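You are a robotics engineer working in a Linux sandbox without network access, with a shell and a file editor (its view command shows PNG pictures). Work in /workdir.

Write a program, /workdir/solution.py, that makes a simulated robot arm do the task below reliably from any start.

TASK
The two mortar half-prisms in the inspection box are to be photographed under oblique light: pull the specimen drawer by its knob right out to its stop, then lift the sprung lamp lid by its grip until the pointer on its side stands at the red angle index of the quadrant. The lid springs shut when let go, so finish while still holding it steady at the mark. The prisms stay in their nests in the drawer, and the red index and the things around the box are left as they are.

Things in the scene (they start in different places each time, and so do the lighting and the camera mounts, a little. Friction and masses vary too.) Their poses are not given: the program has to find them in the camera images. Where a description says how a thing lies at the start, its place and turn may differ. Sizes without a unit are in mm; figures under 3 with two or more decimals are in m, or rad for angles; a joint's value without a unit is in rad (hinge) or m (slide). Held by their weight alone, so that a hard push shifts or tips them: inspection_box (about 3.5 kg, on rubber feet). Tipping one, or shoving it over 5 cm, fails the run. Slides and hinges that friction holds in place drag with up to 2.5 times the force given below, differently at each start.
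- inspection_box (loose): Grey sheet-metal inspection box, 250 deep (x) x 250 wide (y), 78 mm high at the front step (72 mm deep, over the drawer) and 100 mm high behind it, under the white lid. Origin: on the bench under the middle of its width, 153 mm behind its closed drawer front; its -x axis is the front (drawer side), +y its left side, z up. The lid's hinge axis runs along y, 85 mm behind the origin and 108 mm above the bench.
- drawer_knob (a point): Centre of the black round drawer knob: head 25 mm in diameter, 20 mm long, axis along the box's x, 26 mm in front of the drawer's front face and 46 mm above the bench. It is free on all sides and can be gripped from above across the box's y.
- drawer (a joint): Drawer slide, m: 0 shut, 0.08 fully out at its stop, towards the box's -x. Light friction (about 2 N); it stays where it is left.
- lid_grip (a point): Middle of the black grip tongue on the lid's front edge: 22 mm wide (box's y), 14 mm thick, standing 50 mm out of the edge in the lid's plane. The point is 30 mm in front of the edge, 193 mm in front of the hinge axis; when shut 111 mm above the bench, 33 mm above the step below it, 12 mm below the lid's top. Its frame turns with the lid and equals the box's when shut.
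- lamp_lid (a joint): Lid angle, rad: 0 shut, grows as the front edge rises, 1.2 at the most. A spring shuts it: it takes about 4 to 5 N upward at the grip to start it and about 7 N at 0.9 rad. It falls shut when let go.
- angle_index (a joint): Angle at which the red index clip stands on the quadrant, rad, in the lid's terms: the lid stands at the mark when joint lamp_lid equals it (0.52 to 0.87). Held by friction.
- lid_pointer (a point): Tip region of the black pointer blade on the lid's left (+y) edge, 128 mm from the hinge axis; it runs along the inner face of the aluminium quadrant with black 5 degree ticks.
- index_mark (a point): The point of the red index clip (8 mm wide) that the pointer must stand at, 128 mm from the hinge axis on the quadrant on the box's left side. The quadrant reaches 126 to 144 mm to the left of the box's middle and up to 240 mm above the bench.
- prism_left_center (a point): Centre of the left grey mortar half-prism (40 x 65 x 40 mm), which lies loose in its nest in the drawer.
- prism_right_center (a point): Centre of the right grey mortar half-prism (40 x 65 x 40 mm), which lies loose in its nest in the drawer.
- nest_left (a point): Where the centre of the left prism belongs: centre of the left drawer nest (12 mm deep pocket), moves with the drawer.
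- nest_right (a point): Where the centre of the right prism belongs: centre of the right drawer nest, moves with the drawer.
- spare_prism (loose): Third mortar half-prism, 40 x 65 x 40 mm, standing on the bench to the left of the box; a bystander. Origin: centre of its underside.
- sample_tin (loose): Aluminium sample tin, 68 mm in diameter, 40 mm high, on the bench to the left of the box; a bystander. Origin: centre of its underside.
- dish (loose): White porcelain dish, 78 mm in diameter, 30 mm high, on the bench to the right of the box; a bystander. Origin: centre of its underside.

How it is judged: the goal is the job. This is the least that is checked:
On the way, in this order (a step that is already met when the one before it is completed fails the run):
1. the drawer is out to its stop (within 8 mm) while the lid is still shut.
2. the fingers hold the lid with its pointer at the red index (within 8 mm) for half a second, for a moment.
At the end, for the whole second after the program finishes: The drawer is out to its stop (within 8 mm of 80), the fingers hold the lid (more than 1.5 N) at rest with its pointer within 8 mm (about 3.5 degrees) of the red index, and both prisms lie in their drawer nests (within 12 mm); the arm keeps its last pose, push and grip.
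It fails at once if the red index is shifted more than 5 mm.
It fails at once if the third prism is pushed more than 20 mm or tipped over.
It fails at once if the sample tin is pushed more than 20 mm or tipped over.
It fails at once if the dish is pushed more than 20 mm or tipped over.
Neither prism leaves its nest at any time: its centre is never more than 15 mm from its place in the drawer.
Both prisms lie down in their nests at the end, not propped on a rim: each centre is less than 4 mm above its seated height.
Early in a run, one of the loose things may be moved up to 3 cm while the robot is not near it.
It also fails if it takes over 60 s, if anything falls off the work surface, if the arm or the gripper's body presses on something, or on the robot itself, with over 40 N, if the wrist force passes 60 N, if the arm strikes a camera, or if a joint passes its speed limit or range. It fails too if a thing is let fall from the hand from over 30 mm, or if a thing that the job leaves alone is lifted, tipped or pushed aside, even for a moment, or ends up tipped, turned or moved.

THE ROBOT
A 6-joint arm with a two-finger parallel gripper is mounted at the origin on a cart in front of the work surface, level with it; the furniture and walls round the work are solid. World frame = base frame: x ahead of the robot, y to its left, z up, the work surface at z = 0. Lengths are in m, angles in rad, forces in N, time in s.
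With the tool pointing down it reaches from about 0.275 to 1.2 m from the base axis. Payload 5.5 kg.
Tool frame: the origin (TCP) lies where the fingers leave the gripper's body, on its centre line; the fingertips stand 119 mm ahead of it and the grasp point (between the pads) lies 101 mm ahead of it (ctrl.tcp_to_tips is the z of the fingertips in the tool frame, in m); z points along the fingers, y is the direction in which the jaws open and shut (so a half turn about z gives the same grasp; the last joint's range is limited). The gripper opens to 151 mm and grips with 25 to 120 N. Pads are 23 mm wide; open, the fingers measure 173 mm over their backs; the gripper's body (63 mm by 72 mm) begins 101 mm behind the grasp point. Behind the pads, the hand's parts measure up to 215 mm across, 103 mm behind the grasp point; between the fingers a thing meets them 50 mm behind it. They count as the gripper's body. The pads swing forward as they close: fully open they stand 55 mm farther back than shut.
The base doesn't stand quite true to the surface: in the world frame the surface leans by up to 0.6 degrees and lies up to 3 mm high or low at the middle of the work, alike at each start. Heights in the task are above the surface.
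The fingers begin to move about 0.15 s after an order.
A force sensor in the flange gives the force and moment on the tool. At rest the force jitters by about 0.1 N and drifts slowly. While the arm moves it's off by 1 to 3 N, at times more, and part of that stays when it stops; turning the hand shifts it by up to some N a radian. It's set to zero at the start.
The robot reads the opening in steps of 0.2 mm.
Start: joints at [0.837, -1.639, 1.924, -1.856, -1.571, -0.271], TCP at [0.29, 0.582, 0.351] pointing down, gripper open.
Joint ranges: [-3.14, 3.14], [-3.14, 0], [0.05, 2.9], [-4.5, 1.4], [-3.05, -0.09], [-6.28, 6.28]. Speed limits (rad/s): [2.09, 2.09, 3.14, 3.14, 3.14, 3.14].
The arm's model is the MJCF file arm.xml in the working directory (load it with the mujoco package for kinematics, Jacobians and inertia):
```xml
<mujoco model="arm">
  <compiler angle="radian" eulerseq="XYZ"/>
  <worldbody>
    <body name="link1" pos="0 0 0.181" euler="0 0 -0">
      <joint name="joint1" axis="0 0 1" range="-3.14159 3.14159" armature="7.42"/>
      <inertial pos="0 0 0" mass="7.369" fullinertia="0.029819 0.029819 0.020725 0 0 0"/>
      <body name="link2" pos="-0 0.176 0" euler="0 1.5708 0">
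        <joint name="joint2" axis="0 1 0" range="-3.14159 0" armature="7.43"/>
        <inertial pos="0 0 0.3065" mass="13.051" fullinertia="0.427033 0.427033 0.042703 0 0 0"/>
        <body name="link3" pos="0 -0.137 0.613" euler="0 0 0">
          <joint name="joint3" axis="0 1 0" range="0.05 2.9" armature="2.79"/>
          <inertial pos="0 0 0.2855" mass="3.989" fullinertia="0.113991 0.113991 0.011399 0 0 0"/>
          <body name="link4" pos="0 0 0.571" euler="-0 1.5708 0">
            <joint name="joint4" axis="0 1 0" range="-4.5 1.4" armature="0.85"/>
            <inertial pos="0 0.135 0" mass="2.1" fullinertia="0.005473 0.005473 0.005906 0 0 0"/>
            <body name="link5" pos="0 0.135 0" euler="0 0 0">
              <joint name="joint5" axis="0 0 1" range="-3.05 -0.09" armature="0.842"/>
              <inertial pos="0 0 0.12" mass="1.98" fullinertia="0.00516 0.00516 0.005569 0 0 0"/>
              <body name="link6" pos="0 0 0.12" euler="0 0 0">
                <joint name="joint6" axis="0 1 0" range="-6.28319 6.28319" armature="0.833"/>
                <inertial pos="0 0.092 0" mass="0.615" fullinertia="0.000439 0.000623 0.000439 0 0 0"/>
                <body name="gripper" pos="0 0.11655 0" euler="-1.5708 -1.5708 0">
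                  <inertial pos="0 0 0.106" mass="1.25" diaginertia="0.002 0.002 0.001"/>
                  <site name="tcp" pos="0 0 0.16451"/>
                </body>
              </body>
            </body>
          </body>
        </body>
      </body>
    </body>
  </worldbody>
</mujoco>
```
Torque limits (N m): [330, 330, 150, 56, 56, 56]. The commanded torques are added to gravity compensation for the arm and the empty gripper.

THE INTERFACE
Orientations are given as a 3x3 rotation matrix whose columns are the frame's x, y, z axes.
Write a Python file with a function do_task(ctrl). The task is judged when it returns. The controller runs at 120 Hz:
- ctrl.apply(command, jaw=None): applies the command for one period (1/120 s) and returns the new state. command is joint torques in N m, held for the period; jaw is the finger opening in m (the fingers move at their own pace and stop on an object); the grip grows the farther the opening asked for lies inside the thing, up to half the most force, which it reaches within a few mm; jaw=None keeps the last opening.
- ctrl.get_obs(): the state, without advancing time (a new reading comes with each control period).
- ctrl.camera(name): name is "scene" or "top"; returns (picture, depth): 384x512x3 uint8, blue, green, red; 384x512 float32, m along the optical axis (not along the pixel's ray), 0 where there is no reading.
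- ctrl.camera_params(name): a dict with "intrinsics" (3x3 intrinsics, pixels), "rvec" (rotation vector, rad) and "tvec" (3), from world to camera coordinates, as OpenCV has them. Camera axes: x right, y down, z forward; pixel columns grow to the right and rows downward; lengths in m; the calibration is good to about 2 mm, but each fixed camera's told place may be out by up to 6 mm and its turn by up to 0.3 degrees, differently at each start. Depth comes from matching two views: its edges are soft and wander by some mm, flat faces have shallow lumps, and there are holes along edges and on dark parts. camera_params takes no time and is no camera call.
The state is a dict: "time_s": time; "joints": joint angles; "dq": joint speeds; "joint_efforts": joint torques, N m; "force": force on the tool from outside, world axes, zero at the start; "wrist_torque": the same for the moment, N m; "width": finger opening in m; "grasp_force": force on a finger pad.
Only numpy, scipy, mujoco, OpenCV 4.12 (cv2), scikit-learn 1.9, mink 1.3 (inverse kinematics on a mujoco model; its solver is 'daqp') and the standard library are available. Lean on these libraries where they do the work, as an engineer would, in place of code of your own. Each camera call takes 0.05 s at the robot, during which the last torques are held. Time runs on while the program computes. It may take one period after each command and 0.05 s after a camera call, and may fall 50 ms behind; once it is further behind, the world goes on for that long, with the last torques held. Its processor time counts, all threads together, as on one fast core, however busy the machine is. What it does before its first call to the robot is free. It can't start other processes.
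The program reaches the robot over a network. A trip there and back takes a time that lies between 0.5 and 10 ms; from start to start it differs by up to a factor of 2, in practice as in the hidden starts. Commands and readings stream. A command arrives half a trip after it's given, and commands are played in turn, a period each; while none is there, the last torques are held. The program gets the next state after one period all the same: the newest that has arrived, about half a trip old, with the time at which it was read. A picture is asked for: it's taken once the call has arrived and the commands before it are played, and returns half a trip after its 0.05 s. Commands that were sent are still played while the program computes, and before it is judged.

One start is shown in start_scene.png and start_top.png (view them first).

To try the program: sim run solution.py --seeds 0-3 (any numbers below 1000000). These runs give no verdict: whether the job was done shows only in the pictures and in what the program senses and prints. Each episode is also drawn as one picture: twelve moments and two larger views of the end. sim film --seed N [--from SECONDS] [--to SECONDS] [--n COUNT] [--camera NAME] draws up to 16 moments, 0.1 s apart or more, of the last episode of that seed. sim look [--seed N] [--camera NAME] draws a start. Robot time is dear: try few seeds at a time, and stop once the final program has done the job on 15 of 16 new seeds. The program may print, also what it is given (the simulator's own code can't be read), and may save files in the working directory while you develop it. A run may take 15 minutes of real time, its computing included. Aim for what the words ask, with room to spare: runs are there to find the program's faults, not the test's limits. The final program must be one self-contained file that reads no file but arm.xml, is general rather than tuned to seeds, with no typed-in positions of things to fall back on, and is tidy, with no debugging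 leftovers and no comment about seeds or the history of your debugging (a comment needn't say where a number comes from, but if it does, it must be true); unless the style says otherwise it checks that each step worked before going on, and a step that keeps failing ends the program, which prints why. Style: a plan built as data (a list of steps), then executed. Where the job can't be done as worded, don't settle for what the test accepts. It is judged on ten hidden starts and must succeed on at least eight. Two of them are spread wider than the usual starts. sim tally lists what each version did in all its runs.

View /workdir/start_scene.png

View /workdir/start_top.png

```bash
cd /workdir; ls -la; sim --help; sim run --help; sim look --help; sim film --help; nproc
```

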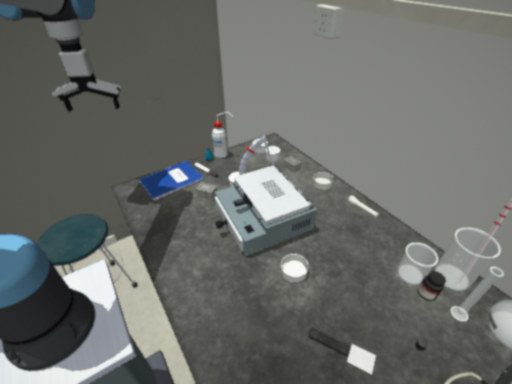

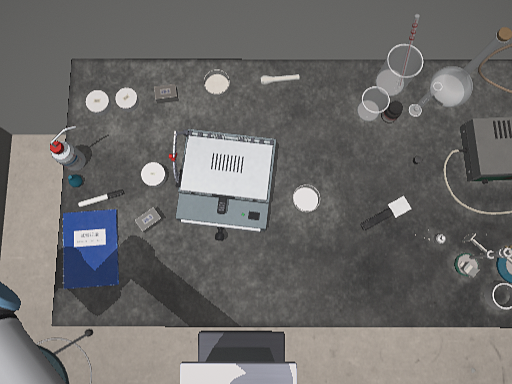

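```text
total 488
drwxr-xr-x  3 agent agent   4096 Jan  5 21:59 .
drwxr-xr-x 23 root  root    4096 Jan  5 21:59 ..
-rw-r--r--  1 agent agent   1917 Jan  1  1970 arm.xml
drwxr-xr-x  2 agent agent   4096 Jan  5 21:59 pics
-rw-r--r--  1 agent agent 202250 Jan  1  1970 start_scene.png
-rw-r--r--  1 agent agent 275857 Jan  1  1970 start_top.png
usage: sim [-h] {run,look,film,tally} ...

positional arguments:
  {run,look,film,tally}

options:
  -h, --help            show this help message and exit
usage: sim run [-h] [--seeds SEEDS] [--film] program

positional arguments:
  program

options:
  -h, --help     show this help message and exit
  --seeds SEEDS
  --film
usage: sim look [-h] [--seed SEED] [--camera CAMERA]

options:
  -h, --help       show this help message and exit
  --seed SEED
  --camera CAMERA
usage: sim film [-h] [--seed SEED] [--from START] [--to STOP] [--n N]
                [--camera CAMERA]

options:
  -h, --help       show this help message and exit
  --seed SEED
  --from START
  --to STOP
  --n N
  --camera CAMERA
4
```

```bash
cd /workdir; mkdir -p data; cat > grab.py <<'E'
import numpy as np, pickle, time, os
def do_task(ctrl):
    d={}
    for n in ("top","scene"):
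        d[n]=dict(p=ctrl.camera_params(n),f=[ctrl.camera(n) for _ in range(4)])
    d['obs']=ctrl.get_obs()
    k=len(os.listdir('/workdir/data'))
    tag="%.5f"%d['top']['p']['tvec'][0]
    pickle.dump(d,open('/workdir/data/g_%s.pkl'%tag,'wb'))
    print(tag,d['obs'],d['top']['p'],d['scene']['p'])
E
sim run grab.py --seeds 0-5; ls data pics; sim look --seed 1
```

```text
seed 0: ran (1.73 s)
  peaks (forces smoothed over 0.04 s; joint_speed as a share of its limit): {'wrist_N': 0.48, 'joint_speed': 0.0}
  printed:
    0.00173 {'time_s': 0.4333, 'joints': array([ 0.83700342, -1.63830715,  1.92513924, -1.85601198, -1.57076915,
           -0.27100327]), 'dq': array([-0.0007655 ,  0.00043205,  0.00025807, -0.0008767 ,  0.00085987,
            0.00096126]), 'joint_efforts': array([ 2.19380963e-01, -4.09422152e+01, -4.70856654e+01, -4.50746609e+00,
            2.75214368e-03, -1.19434071e-02]), 'force': array([-0.08002016,  0.04570722, -0.12554093]), 'wrist_torque': array([-0.00031126,  0.00444648, -0.00225285]), 'grasp_force': 0.0, 'width': 0.15076599999999998} {'intrinsics': array([[500.74655825,   0.        , 247.46856898],
           [  0.        , 500.74655825, 187.95339819],
           [  0.        ,   0.        ,   1.        ]]), 'rvec': array([ 2.12429235, -2.11910584,  0.19881839]), 'tvec': array([0.00172708, 0.62995894, 1.33738292])} {'intrinsics': array([[292.16182277,   0.        , 257.49201287],
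           [  0.        , 292.16182277, 193.44652833],
           [  0.        ,   0.        ,   1.        ]]), 'rvec': array([ 2.20733459, -0.68336162,  0.27547418]), 'tvec': array([-0.4992587 ,  0.3156512 ,  0.72228101])}
seed 1: ran (1.72 s)
  peaks (forces smoothed over 0.04 s; joint_speed as a share of its limit): {'wrist_N': 0.49, 'joint_speed': 0.0}
  printed:
    -0.00272 {'time_s': 0.4167, 'joints': array([ 0.83699945, -1.63830415,  1.925139  , -1.85600742, -1.57077334,
           -0.27100379]), 'dq': array([ 0.00181904,  0.00085406,  0.00060663, -0.00175054, -0.00069359,
           -0.0001133 ]), 'joint_efforts': array([ 1.92372641e-01, -4.09531828e+01, -4.70871307e+01, -4.49478123e+00,
            9.57474257e-03, -2.13274313e-03]), 'force': array([ 0.38430567,  0.42434332, -0.27209024]), 'wrist_torque': array([ 0.00041498, -0.00549633, -0.00240709]), 'grasp_force': 0.0, 'width': 0.15076599999999998} {'intrinsics': array([[500.74655825,   0.        , 247.46856898],
           [  0.        , 500.74655825, 187.95339819],
           [  0.        ,   0.        ,   1.        ]]), 'rvec': array([ 2.11593074, -2.15675168,  0.17703917]), 'tvec': array([-0.00271861,  0.59616329,  1.34797534])} {'intrinsics': array([[292.16182277,   0.        , 257.49201287],
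           [  0.        , 292.16182277, 193.44652833],
           [  0.        ,   0.        ,   1.        ]]), 'rvec': array([ 2.20691449, -0.67358829,  0.30423602]), 'tvec': array([-0.51938831,  0.3307041 ,  0.69514812])}
seed 2: ran (1.72 s)
  peaks (forces smoothed over 0.04 s; joint_speed as a share of its limit): {'wrist_N': 0.48, 'joint_speed': 0.0}
  printed:
    0.00999 {'time_s': 0.425, 'joints': array([ 0.837003  , -1.63830006,  1.92513282, -1.85600759, -1.57076756,
           -0.2710014 ]), 'dq': array([ 0.0003071 , -0.00016595,  0.00035392, -0.00043914, -0.00209933,
           -0.00021831]), 'joint_efforts': array([ 1.87994390e-01, -4.09554147e+01, -4.70972613e+01, -4.51357050e+00,
            1.44557958e-02,  6.17605494e-03]), 'force': array([-0.15708367, -0.05906611,  0.0653543 ]), 'wrist_torque': array([-0.00422467, -0.01619702, -0.00569487]), 'grasp_force': 0.0, 'width': 0.15076599999999998} {'intrinsics': array([[500.74655825,   0.        , 247.46856898],
           [  0.        , 500.74655825, 187.95339819],
           [  0.        ,   0.        ,   1.        ]]), 'rvec': array([ 2.08876272, -2.15256687,  0.18553379]), 'tvec': array([0.00998792, 0.61429168, 1.36683241])} {'intrinsics': array([[292.16182277,   0.        , 257.49201287],
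           [  0.        , 292.16182277, 193.44652833],
           [  0.        ,   0.        ,   1.        ]]), 'rvec': array([ 2.22406326, -0.66277105,  0.3014748 ]), 'tvec': array([-0.51287415,  0.30180476,  0.72572616])}
seed 3: ran (1.73 s)
  peaks (forces smoothed over 0.04 s; joint_speed as a share of its limit): {'wrist_N': 0.48, 'joint_speed': 0.0}
  printed:
    -0.00093 {'time_s': 0.4333, 'joints': array([ 0.83700002, -1.63829938,  1.92513682, -1.85600758, -1.5707691 ,
           -0.27100026]), 'dq': array([ 1.96730320e-03, -9.90657280e-05, -1.29510793e-03, -1.57866110e-04,
           -1.72090015e-03,  8.61689350e-04]), 'joint_efforts': array([ 1.95567232e-01, -4.09439397e+01, -4.70949427e+01, -4.50222870e+00,
           -2.69090188e-03, -4.54303921e-03]), 'force': array([-0.35850893, -0.04950347, -0.02238103]), 'wrist_torque': array([-0.00126652, -0.00437117,  0.00690852]), 'grasp_force': 0.0, 'width': 0.15076599999999998} {'intrinsics': array([[500.74655825,   0.        , 247.46856898],
           [  0.        , 500.74655825, 187.95339819],
           [  0.        ,   0.        ,   1.        ]]), 'rvec': array([ 2.11456972, -2.14237589,  0.17440033]), 'tvec': array([-9.31946783e-04,  6.11146525e-01,  1.36697765e+00])} {'intrinsics': array([[292.16182277,   0.        , 257.49201287],
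           [  0.        , 292.16182277, 193.44652833],
           [  0.        ,   0.        ,   1.        ]]), 'rvec': array([ 2.22640337, -0.60713373,  0.30538584]), 'tvec': array([-0.51425783,  0.30465403,  0.72208402])}
seed 4: ran (1.72 s)
  peaks (forces smoothed over 0.04 s; joint_speed as a share of its limit): {'wrist_N': 0.49, 'joint_speed': 0.0}
  printed:
    0.00127 {'time_s': 0.4167, 'joints': array([ 0.83700168, -1.63830161,  1.92513933, -1.85601156, -1.57076793,
           -0.27100537]), 'dq': array([-0.0005717 , -0.00058645, -0.00114159, -0.00051469,  0.00099479,
            0.00029919]), 'joint_efforts': array([ 1.94206162e-01, -4.09509541e+01, -4.70886689e+01, -4.50979393e+00,
            3.52567540e-03, -1.41308705e-02]), 'force': array([-0.06680984,  0.00624692,  0.08137795]), 'wrist_torque': array([0.01238234, 0.00291869, 0.0041772 ]), 'grasp_force': 0.0, 'width': 0.15076599999999998} {'intrinsics': array([[500.74655825,   0.        , 247.46856898],
           [  0.        , 500.74655825, 187.95339819],
           [  0.        ,   0.        ,   1.        ]]), 'rvec': array([ 2.0876581 , -2.15682529,  0.20509313]), 'tvec': array([1.27447368e-03, 6.33013643e-01, 1.32804976e+00])} {'intrinsics': array([[292.16182277,   0.        , 257.49201287],
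           [  0.        , 292.16182277, 193.44652833],
           [  0.        ,   0.        ,   1.        ]]), 'rvec': array([ 2.24594277, -0.68056768,  0.29817743]), 'tvec': array([-0.51631374,  0.31677856,  0.72103815])}
seed 5: ran (1.72 s)
  peaks (forces smoothed over 0.04 s; joint_speed as a share of its limit): {'wrist_N': 0.49, 'joint_speed': 0.0}
  printed:
    -0.00018 {'time_s': 0.4167, 'joints': array([ 0.83699776, -1.63830314,  1.92513135, -1.8560079 , -1.57077124,
           -0.27100221]), 'dq': array([ 0.00087819,  0.00021553, -0.00034141,  0.00150594,  0.00025157,
            0.0008435 ]), 'joint_efforts': array([ 1.75365259e-01, -4.09343402e+01, -4.70824554e+01, -4.49651992e+00,
            2.01560652e-02,  8.89506492e-03]), 'force': array([ 0.06497187,  0.15521653, -0.20424717]), 'wrist_torque': array([-0.00671113, -0.01603117,  0.00140065]), 'grasp_force': 0.0, 'width': 0.15076599999999998} {'intrinsics': array([[500.74655825,   0.        , 247.46856898],
           [  0.        , 500.74655825, 187.95339819],
           [  0.        ,   0.        ,   1.        ]]), 'rvec': array([ 2.09665306, -2.13887812,  0.20647677]), 'tvec': array([-1.82675543e-04,  6.20756047e-01,  1.35897197e+00])} {'intrinsics': array([[292.16182277,   0.        , 257.49201287],
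           [  0.        , 292.16182277, 193.44652833],
           [  0.        ,   0.        ,   1.        ]]), 'rvec': array([ 2.17892809, -0.69916171,  0.3128862 ]), 'tvec': array([-0.50781878,  0.3561882 ,  0.67887069])}
6 run
data:
g_-0.00018.pkl
g_-0.00093.pkl
g_-0.00272.pkl
g_0.00127.pkl
g_0.00173.pkl
g_0.00999.pkl

pics:
picture: /workdir/pics/look_1.png
```

```bash
cd /workdir; cd data; i=0; for t in 0.00173 -0.00272 0.00999 -0.00093 0.00127 -0.00018; do mv g_$t.pkl s$i.pkl; i=$((i+1)); done; cd ..
cat > v.py <<'E'
import pickle,cv2,numpy as np
ims=[]
for s in range(6):
    d=pickle.load(open(f'data/s{s}.pkl','rb'))
    ims.append(np.vstack([d['top']['f'][0][0],d['scene']['f'][0][0]]))
    for n in('top','scene'):
        p=d[n]['p'];R=cv2.Rodrigues(p['rvec'])[0];print(n,-R.T@p['tvec'])
cv2.imwrite('pics/a.png',np.vstack([np.hstack(ims[:3]),np.hstack(ims[3:])]))
E
python3 v.py
```

View /workdir/pics/a.png

View /workdir/pics/look_1.png

```text
top [3.68066330e-01 5.46725724e-04 1.43177205e+00]
scene [ 0.24489863 -0.5628107   0.70274716]
top [ 0.36785945 -0.01012656  1.42724646]
scene [ 0.26105949 -0.54443637  0.70554752]
top [ 0.35402329 -0.01776188  1.45603464]
scene [ 0.2402015  -0.56314364  0.71132056]
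top [ 0.36929256 -0.01816858  1.45100715]
scene [ 0.24973835 -0.55148405  0.71566517]
top [ 0.37006227 -0.01190677  1.42384557]
scene [ 0.25618339 -0.54071858  0.72719877]
top [ 0.34436908 -0.01183734  1.45375814]
scene [ 0.25179639 -0.53515604  0.70414625]
```

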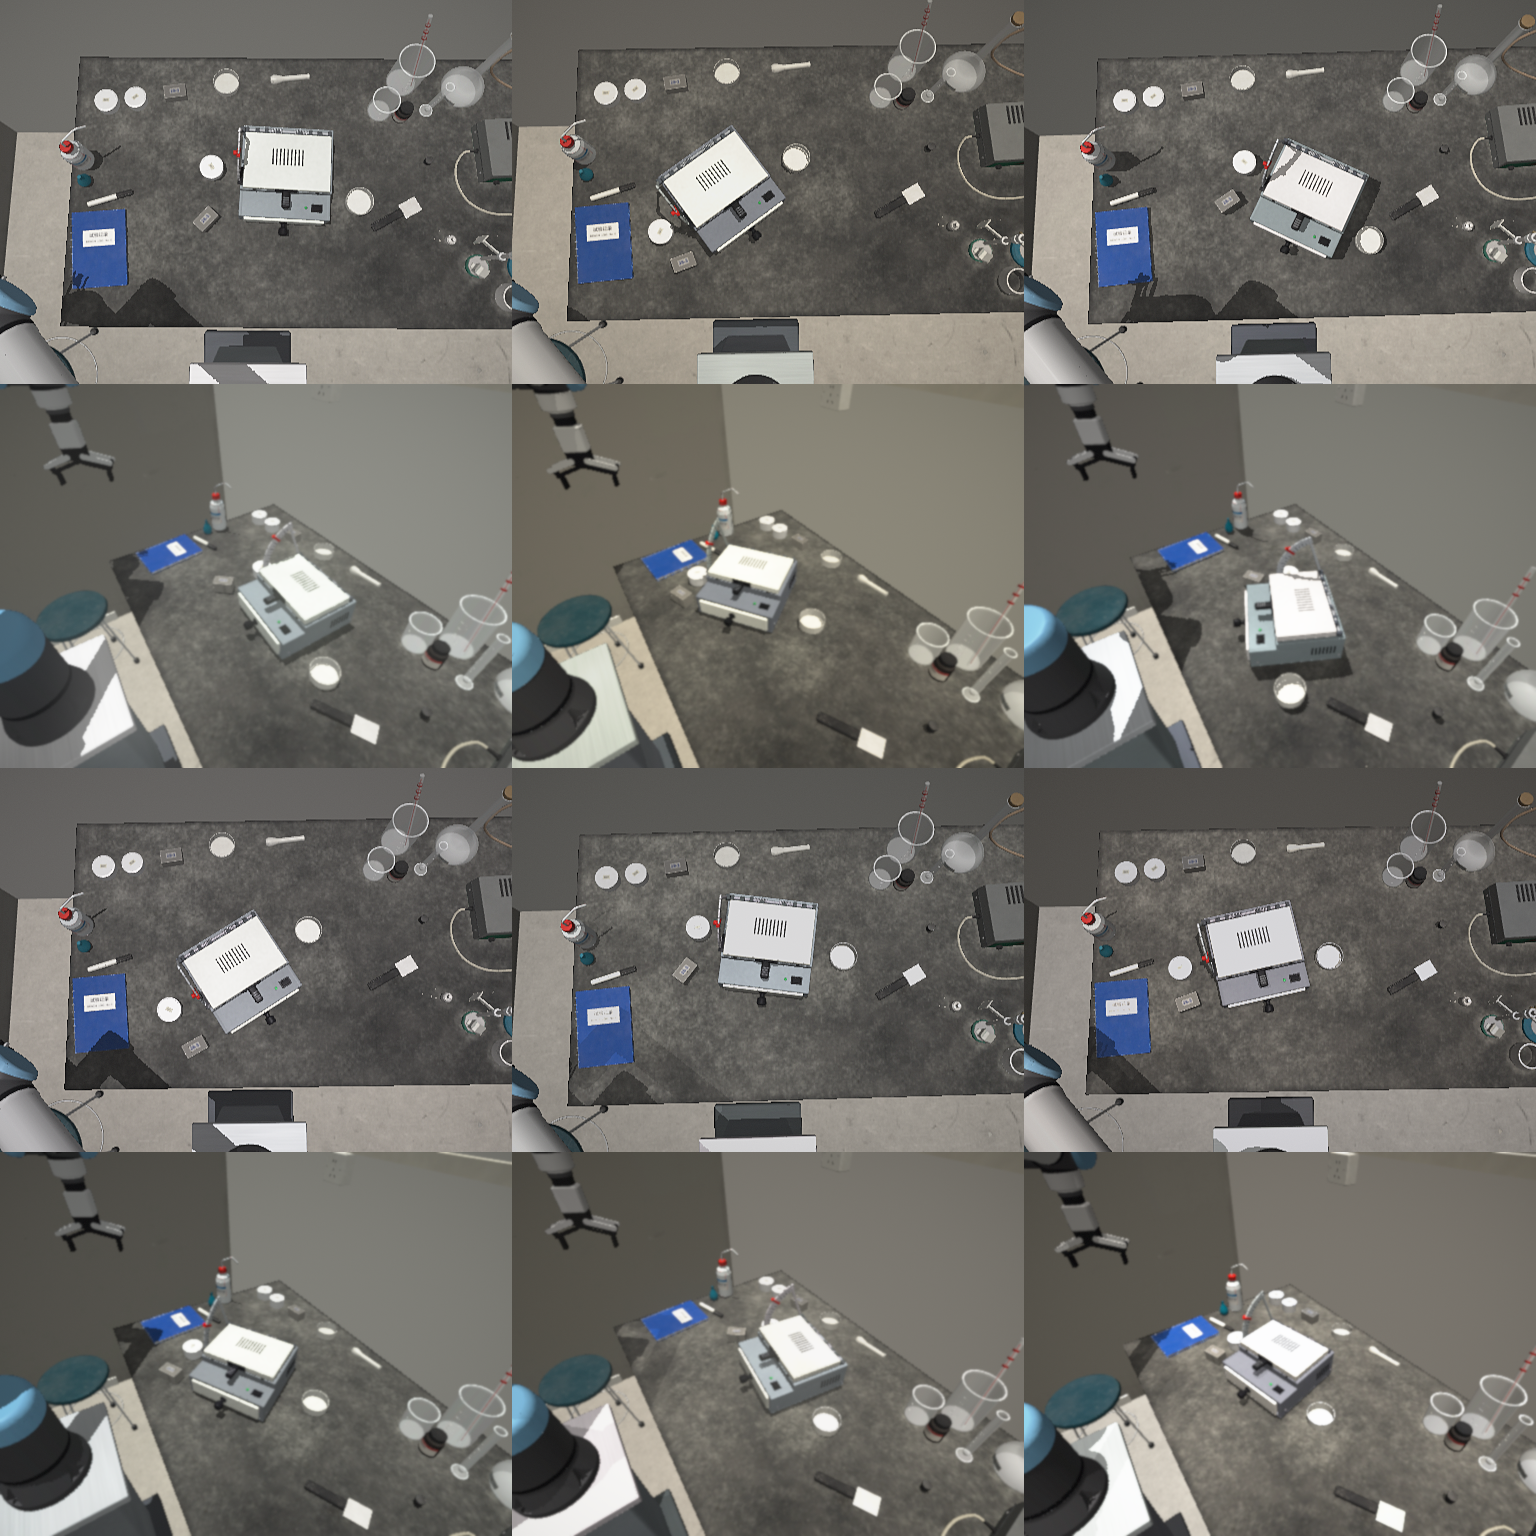

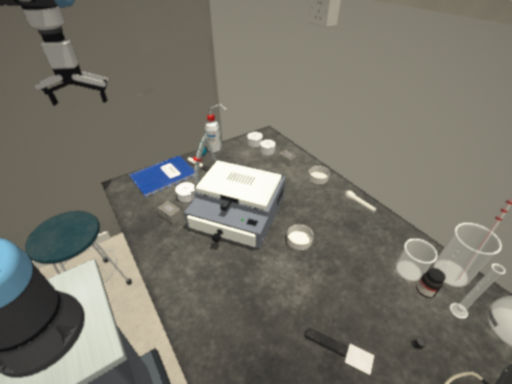

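```bash
cd /workdir; cat > v.py <<'E'
import pickle,cv2,numpy as np
def cloud(p,dep):
    K=p['intrinsics'];R=cv2.Rodrigues(p['rvec'])[0]
    v,u=np.indices(dep.shape)
    c=np.stack([(u-K[0,2])/K[0,0]*dep,(v-K[1,2])/K[1,1]*dep,dep],-1)
    return (c-p['tvec'])@R
if __name__=='__main__':
  rows=[]
  for s,(ct,cs) in zip((0,1,2),(((285,178),(295,205)),((210,190),(235,195)),((287,198),(270,220)))):
    d=pickle.load(open(f'data/s{s}.pkl','rb'));r=[]
    for n,c in(('top',ct),('scene',cs)):
        im=np.mean([f[0] for f in d[n]['f']],0).astype(np.uint8)
        dep=d[n]['f'][0][1];P=cloud(d[n]['p'],dep)
        dd=dep-d[n]['f'][1][1];m=(dep>0)&(d[n]['f'][1][1]>0);print(n,np.median(abs(dd[m])),np.std(d[n]['f'][0][0].astype(float)-d[n]['f'][1][0]))
        h=cv2.applyColorMap(np.clip(P[...,2]/.2*255+20,0,255).astype(np.uint8),cv2.COLORMAP_TURBO);h[dep==0]=0
        for a in(im,h): r.append(cv2.resize(a[c[1]-75:c[1]+75,c[0]-75:c[0]+75],None,fx=3.4,fy=3.4,interpolation=cv2.INTER_CUBIC))
    rows.append(np.hstack(r))
  cv2.imwrite('pics/a.png',np.vstack(rows))
E
python3 v.py
```

View /workdir/pics/a.png

```text
top 0.0038044453 1.1139494780457655
scene 0.001955986 0.6172625729543095
top 0.003843367 1.1224694541629812
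scene 0.001954198 0.6278275742102521
top 0.003868997 1.1219532917907606
scene 0.0019766688 0.6302734153622718
```

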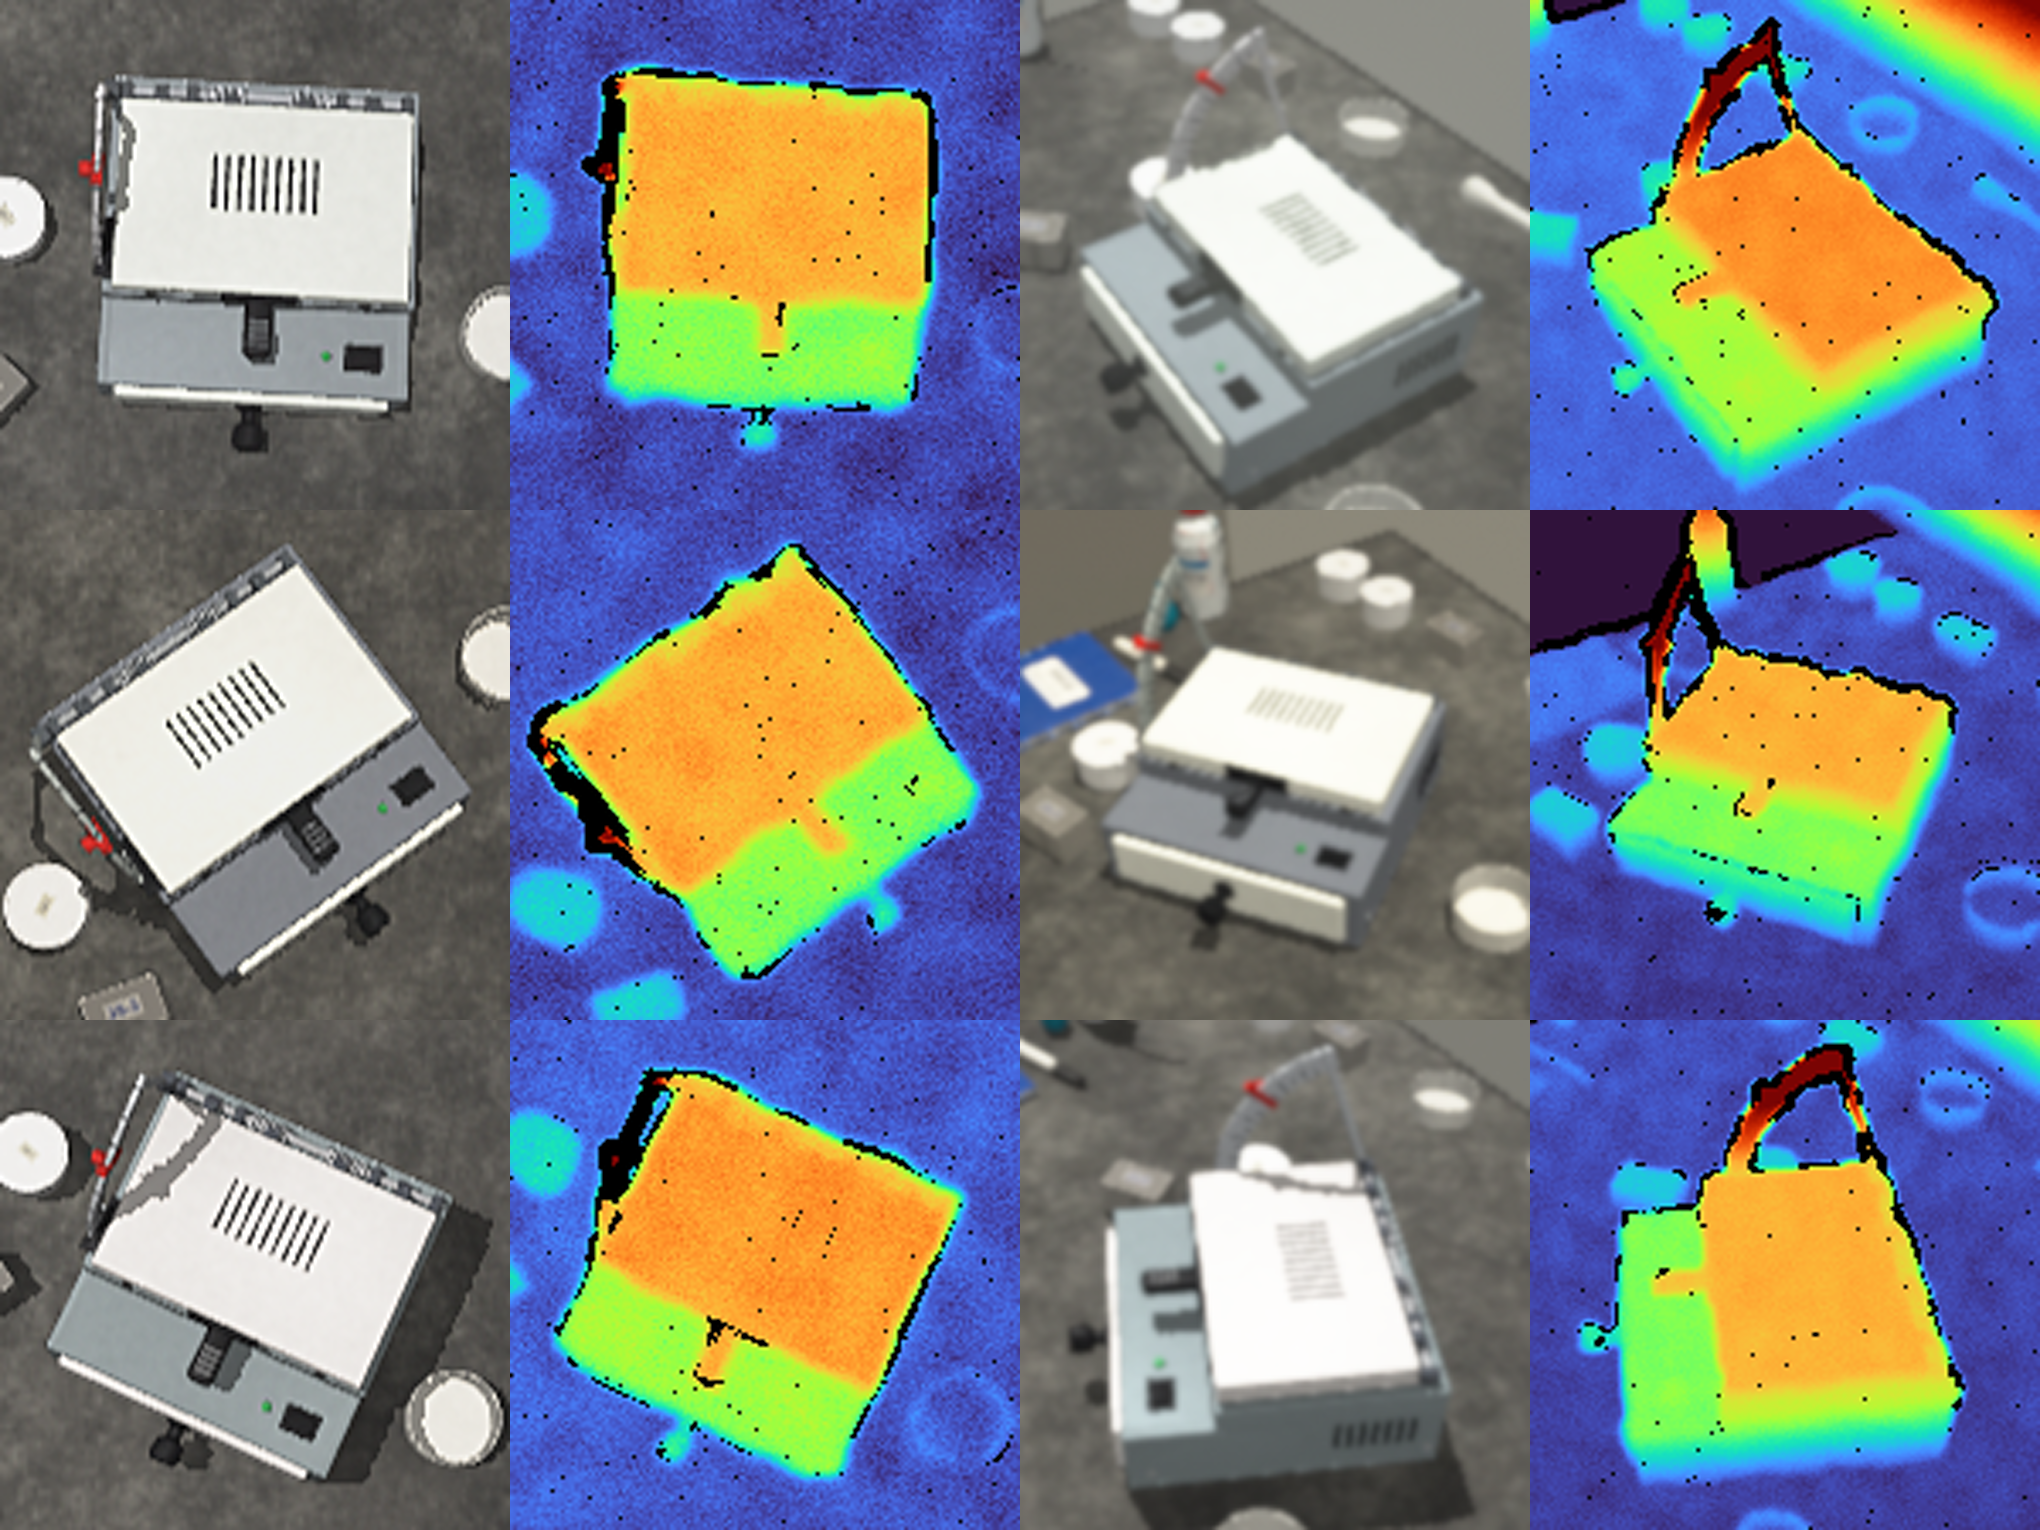

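```bash
cd /workdir; cat > per.py <<'E'
import pickle,cv2,numpy as np,time,glob
from scipy.optimize import least_squares
from scipy.ndimage import map_coordinates
def rz(a): return np.array([[np.cos(a),-np.sin(a),0],[np.sin(a),np.cos(a),0],[0,0,1]])
class View:
    def __init__(s,d):
        p=d['p'];s.K=p['intrinsics'];s.R=cv2.Rodrigues(p['rvec'])[0];s.eye=-s.R.T@p['tvec']
        s.im=np.mean([f[0] for f in d['f']],0,dtype=np.float32)
        D=np.array([f[1] for f in d['f']]);n=(D>0).sum(0);dep=D.sum(0)/np.maximum(n,1)
        v,u=np.nonzero(n==len(D));s.pts=s.eye+s.rays(u,v)*dep[v,u,None]
    def rays(s,u,v): return np.stack([(u-s.K[0,2])/s.K[0,0],(v-s.K[1,2])/s.K[1,1],np.ones_like(u)],-1)@s.R
    def proj(s,P):
        c=(P-s.eye)@s.R.T@s.K.T;return c[...,:2]/c[...,2:]
    def sample(s,P,im):
        uv=s.proj(P).astype(np.float32);return cv2.remap(im,uv[...,0],uv[...,1],cv2.INTER_CUBIC)
def coarse(V):
    P=V.pts;P=P[(P[:,0]>.2)&(P[:,0]<1.2)&(abs(P[:,1])<.6)]
    T=P[abs(P[:,2]-.123)<.018];c=.006
    ij=((T[:,:2]-[.2,-.6])/c).astype(int);G=np.zeros((170,202),np.uint8);G[ij[:,0],ij[:,1]]=1
    G=cv2.morphologyEx(cv2.morphologyEx(G,cv2.MORPH_CLOSE,np.ones((2,2))),cv2.MORPH_OPEN,cv2.getStructuringElement(cv2.MORPH_ELLIPSE,(9,9)))
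    n,L,st,_=cv2.connectedComponentsWithStats(G);k=1+st[1:,4].argmax()
    T=T[L[ij[:,0],ij[:,1]]==k]
    (cx,cy),(w,h),a=cv2.minAreaRect(T[:,:2].astype(np.float32));a=np.radians(a)+(np.pi/2 if w>h else 0)
    a=(a+np.pi/2)%np.pi-np.pi/2
    Q=(P-[cx,cy,0])@rz(a)
    z=np.median(Q[(abs(Q[:,0])<.06)&(abs(Q[:,1])<.1)&(Q[:,2]>.1),2])
    B=P[(abs(P[:,2]-z+.123)<.012)&(np.hypot(Q[:,0],Q[:,1])<.33)]
    pl=np.linalg.lstsq(np.c_[B[:,:2]-[cx,cy],np.ones(len(B))],B[:,2],rcond=None)[0]
    print('  coarse',np.round([cx,cy,a,w,h,z],4),'bench',np.round(pl,4),round(z-pl[2],4))
    return np.array([cx,cy,z]),a
def fine(V,c,a,hx=.078,hy=.118):
    g=V.im.mean(2)
    for rng in(.02,.008,.006):
        E=[];off=np.arange(-rng,rng,.0005)
        for ax,sg in((0,-1),(0,1),(1,-1),(1,1)):
            h=(hx,hy);t=np.linspace(-.88,.88,40)*h[1-ax]
            Q=np.zeros((40,len(off),3));Q[...,ax]=sg*(h[ax]+off);Q[...,1-ax]=t[:,None]
            S=V.sample(Q@rz(a).T+c,g);gr=-np.gradient(cv2.GaussianBlur(S,(9,1),2),axis=1)
            k=gr.argmax(1);E.append((ax,sg,Q[np.arange(40),k]@rz(a).T+c))
        def res(x): return np.concatenate([sg*((P-[x[0],x[1],0])@rz(x[2]))[:,ax]-x[3+ax] for ax,sg,P in E])
        r=least_squares(res,[c[0],c[1],a,hx,hy],loss='cauchy',f_scale=.001);x=r.x
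        c=np.array([x[0],x[1],c[2]]);a,hx,hy=x[2:]
    print('  fine',np.round(x,4),np.median(abs(r.fun)).round(5))
    return c,a
if __name__=='__main__':
  rows=[];side=[]
  for s in range(6):
    d=pickle.load(open(f'data/s{s}.pkl','rb'));r=[];print(s);rays=[]
    for n in('top','scene'):
        V=View(d[n]);c,a=fine(V,*coarse(V))
        X,Y=np.meshgrid(np.arange(.12,-.22,-.001),np.arange(.18,-.15,-.001),indexing='ij')
        r.append(V.sample(np.stack([X,Y,0*X],-1)@rz(a).T+c,V.im))
        if n=='scene':
            Z,X=np.meshgrid(np.arange(.14,-.025,-.0005),np.arange(330)*.0005-.07,indexing='ij')
            r.append(V.sample(np.stack([X,0*X+.128,Z],-1)@rz(a).T+c,V.im))
    rows.append(np.vstack(r))
  cv2.imwrite('pics/a.png',np.hstack(rows).clip(0,255).astype(np.uint8))
E
python3 per.py
```

View /workdir/pics/a.png

```text
0
  coarse [ 0.6978 -0.1019 -0.0943  0.2502  0.1793  0.1221] bench [ 0.0027  0.0039 -0.0004] 0.1225
  fine [ 0.6916 -0.1085 -0.0544  0.0766  0.1114] 0.00075
  coarse [ 0.6893 -0.1047 -0.0471  0.2512  0.1821  0.1306] bench [-0.      0.0078  0.0085] 0.1222
  fine [ 0.6835 -0.1097 -0.0588  0.0777  0.1167] 0.00052
1
  coarse [0.6168 0.1096 0.5757 0.1752 0.2472 0.1234] bench [0.0024 0.0082 0.001 ] 0.1225
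  fine [0.6121 0.1022 0.6201 0.0764 0.1163] 2e-05
  coarse [0.6223 0.0984 0.6572 0.1713 0.235  0.1217] bench [ 0.0059  0.0096 -0.0014] 0.1231
  fine [0.6193 0.0956 0.6232 0.0803 0.119 ] 0.00048
2
  coarse [ 0.6118 -0.1193 -0.4872  0.2463  0.1781  0.128 ] bench [0.0048 0.0064 0.0052] 0.1228
  fine [ 0.6007 -0.1216 -0.4708  0.0762  0.116 ] 0.00035
  coarse [ 0.602  -0.1139 -0.4773  0.2462  0.1774  0.121 ] bench [ 0.0047  0.0072 -0.0018] 0.1228
  fine [ 0.5941 -0.118  -0.4677  0.0769  0.1197] 0.00046
3
  coarse [0.59   0.0336 0.5402 0.1774 0.248  0.1257] bench [0.0001 0.0002 0.0031] 0.1225
  fine [0.5846 0.0251 0.553  0.0763 0.116 ] 0.00019
  coarse [0.5901 0.0335 0.5043 0.1766 0.2372 0.1201] bench [ 0.0062  0.0021 -0.0024] 0.1226
  fine [0.5848 0.031  0.5583 0.0793 0.1177] 0.00048
4
  coarse [ 0.6954 -0.0397 -0.1914  0.2417  0.1746  0.1166] bench [ 0.0025  0.0047 -0.005 ] 0.1216
  fine [ 0.6881 -0.0501 -0.1534  0.0764  0.1193] 0.00045
  coarse [ 0.6948 -0.0379 -0.1638  0.2521  0.1817  0.1244] bench [0.0029 0.0033 0.0016] 0.1229
  fine [ 0.6894 -0.0476 -0.1468  0.0777  0.1191] 0.00049
5
  coarse [0.6583 0.0435 0.2009 0.1743 0.2452 0.1245] bench [0.0038 0.0049 0.0019] 0.1226
  fine [0.6503 0.0342 0.205  0.0761 0.1155] 0.00046
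  coarse [0.6526 0.0425 0.2958 0.1742 0.26   0.1259] bench [0.0042 0.0043 0.0041] 0.1218
  fine [0.6508 0.0319 0.2141 0.079  0.1189] 0.00052
```

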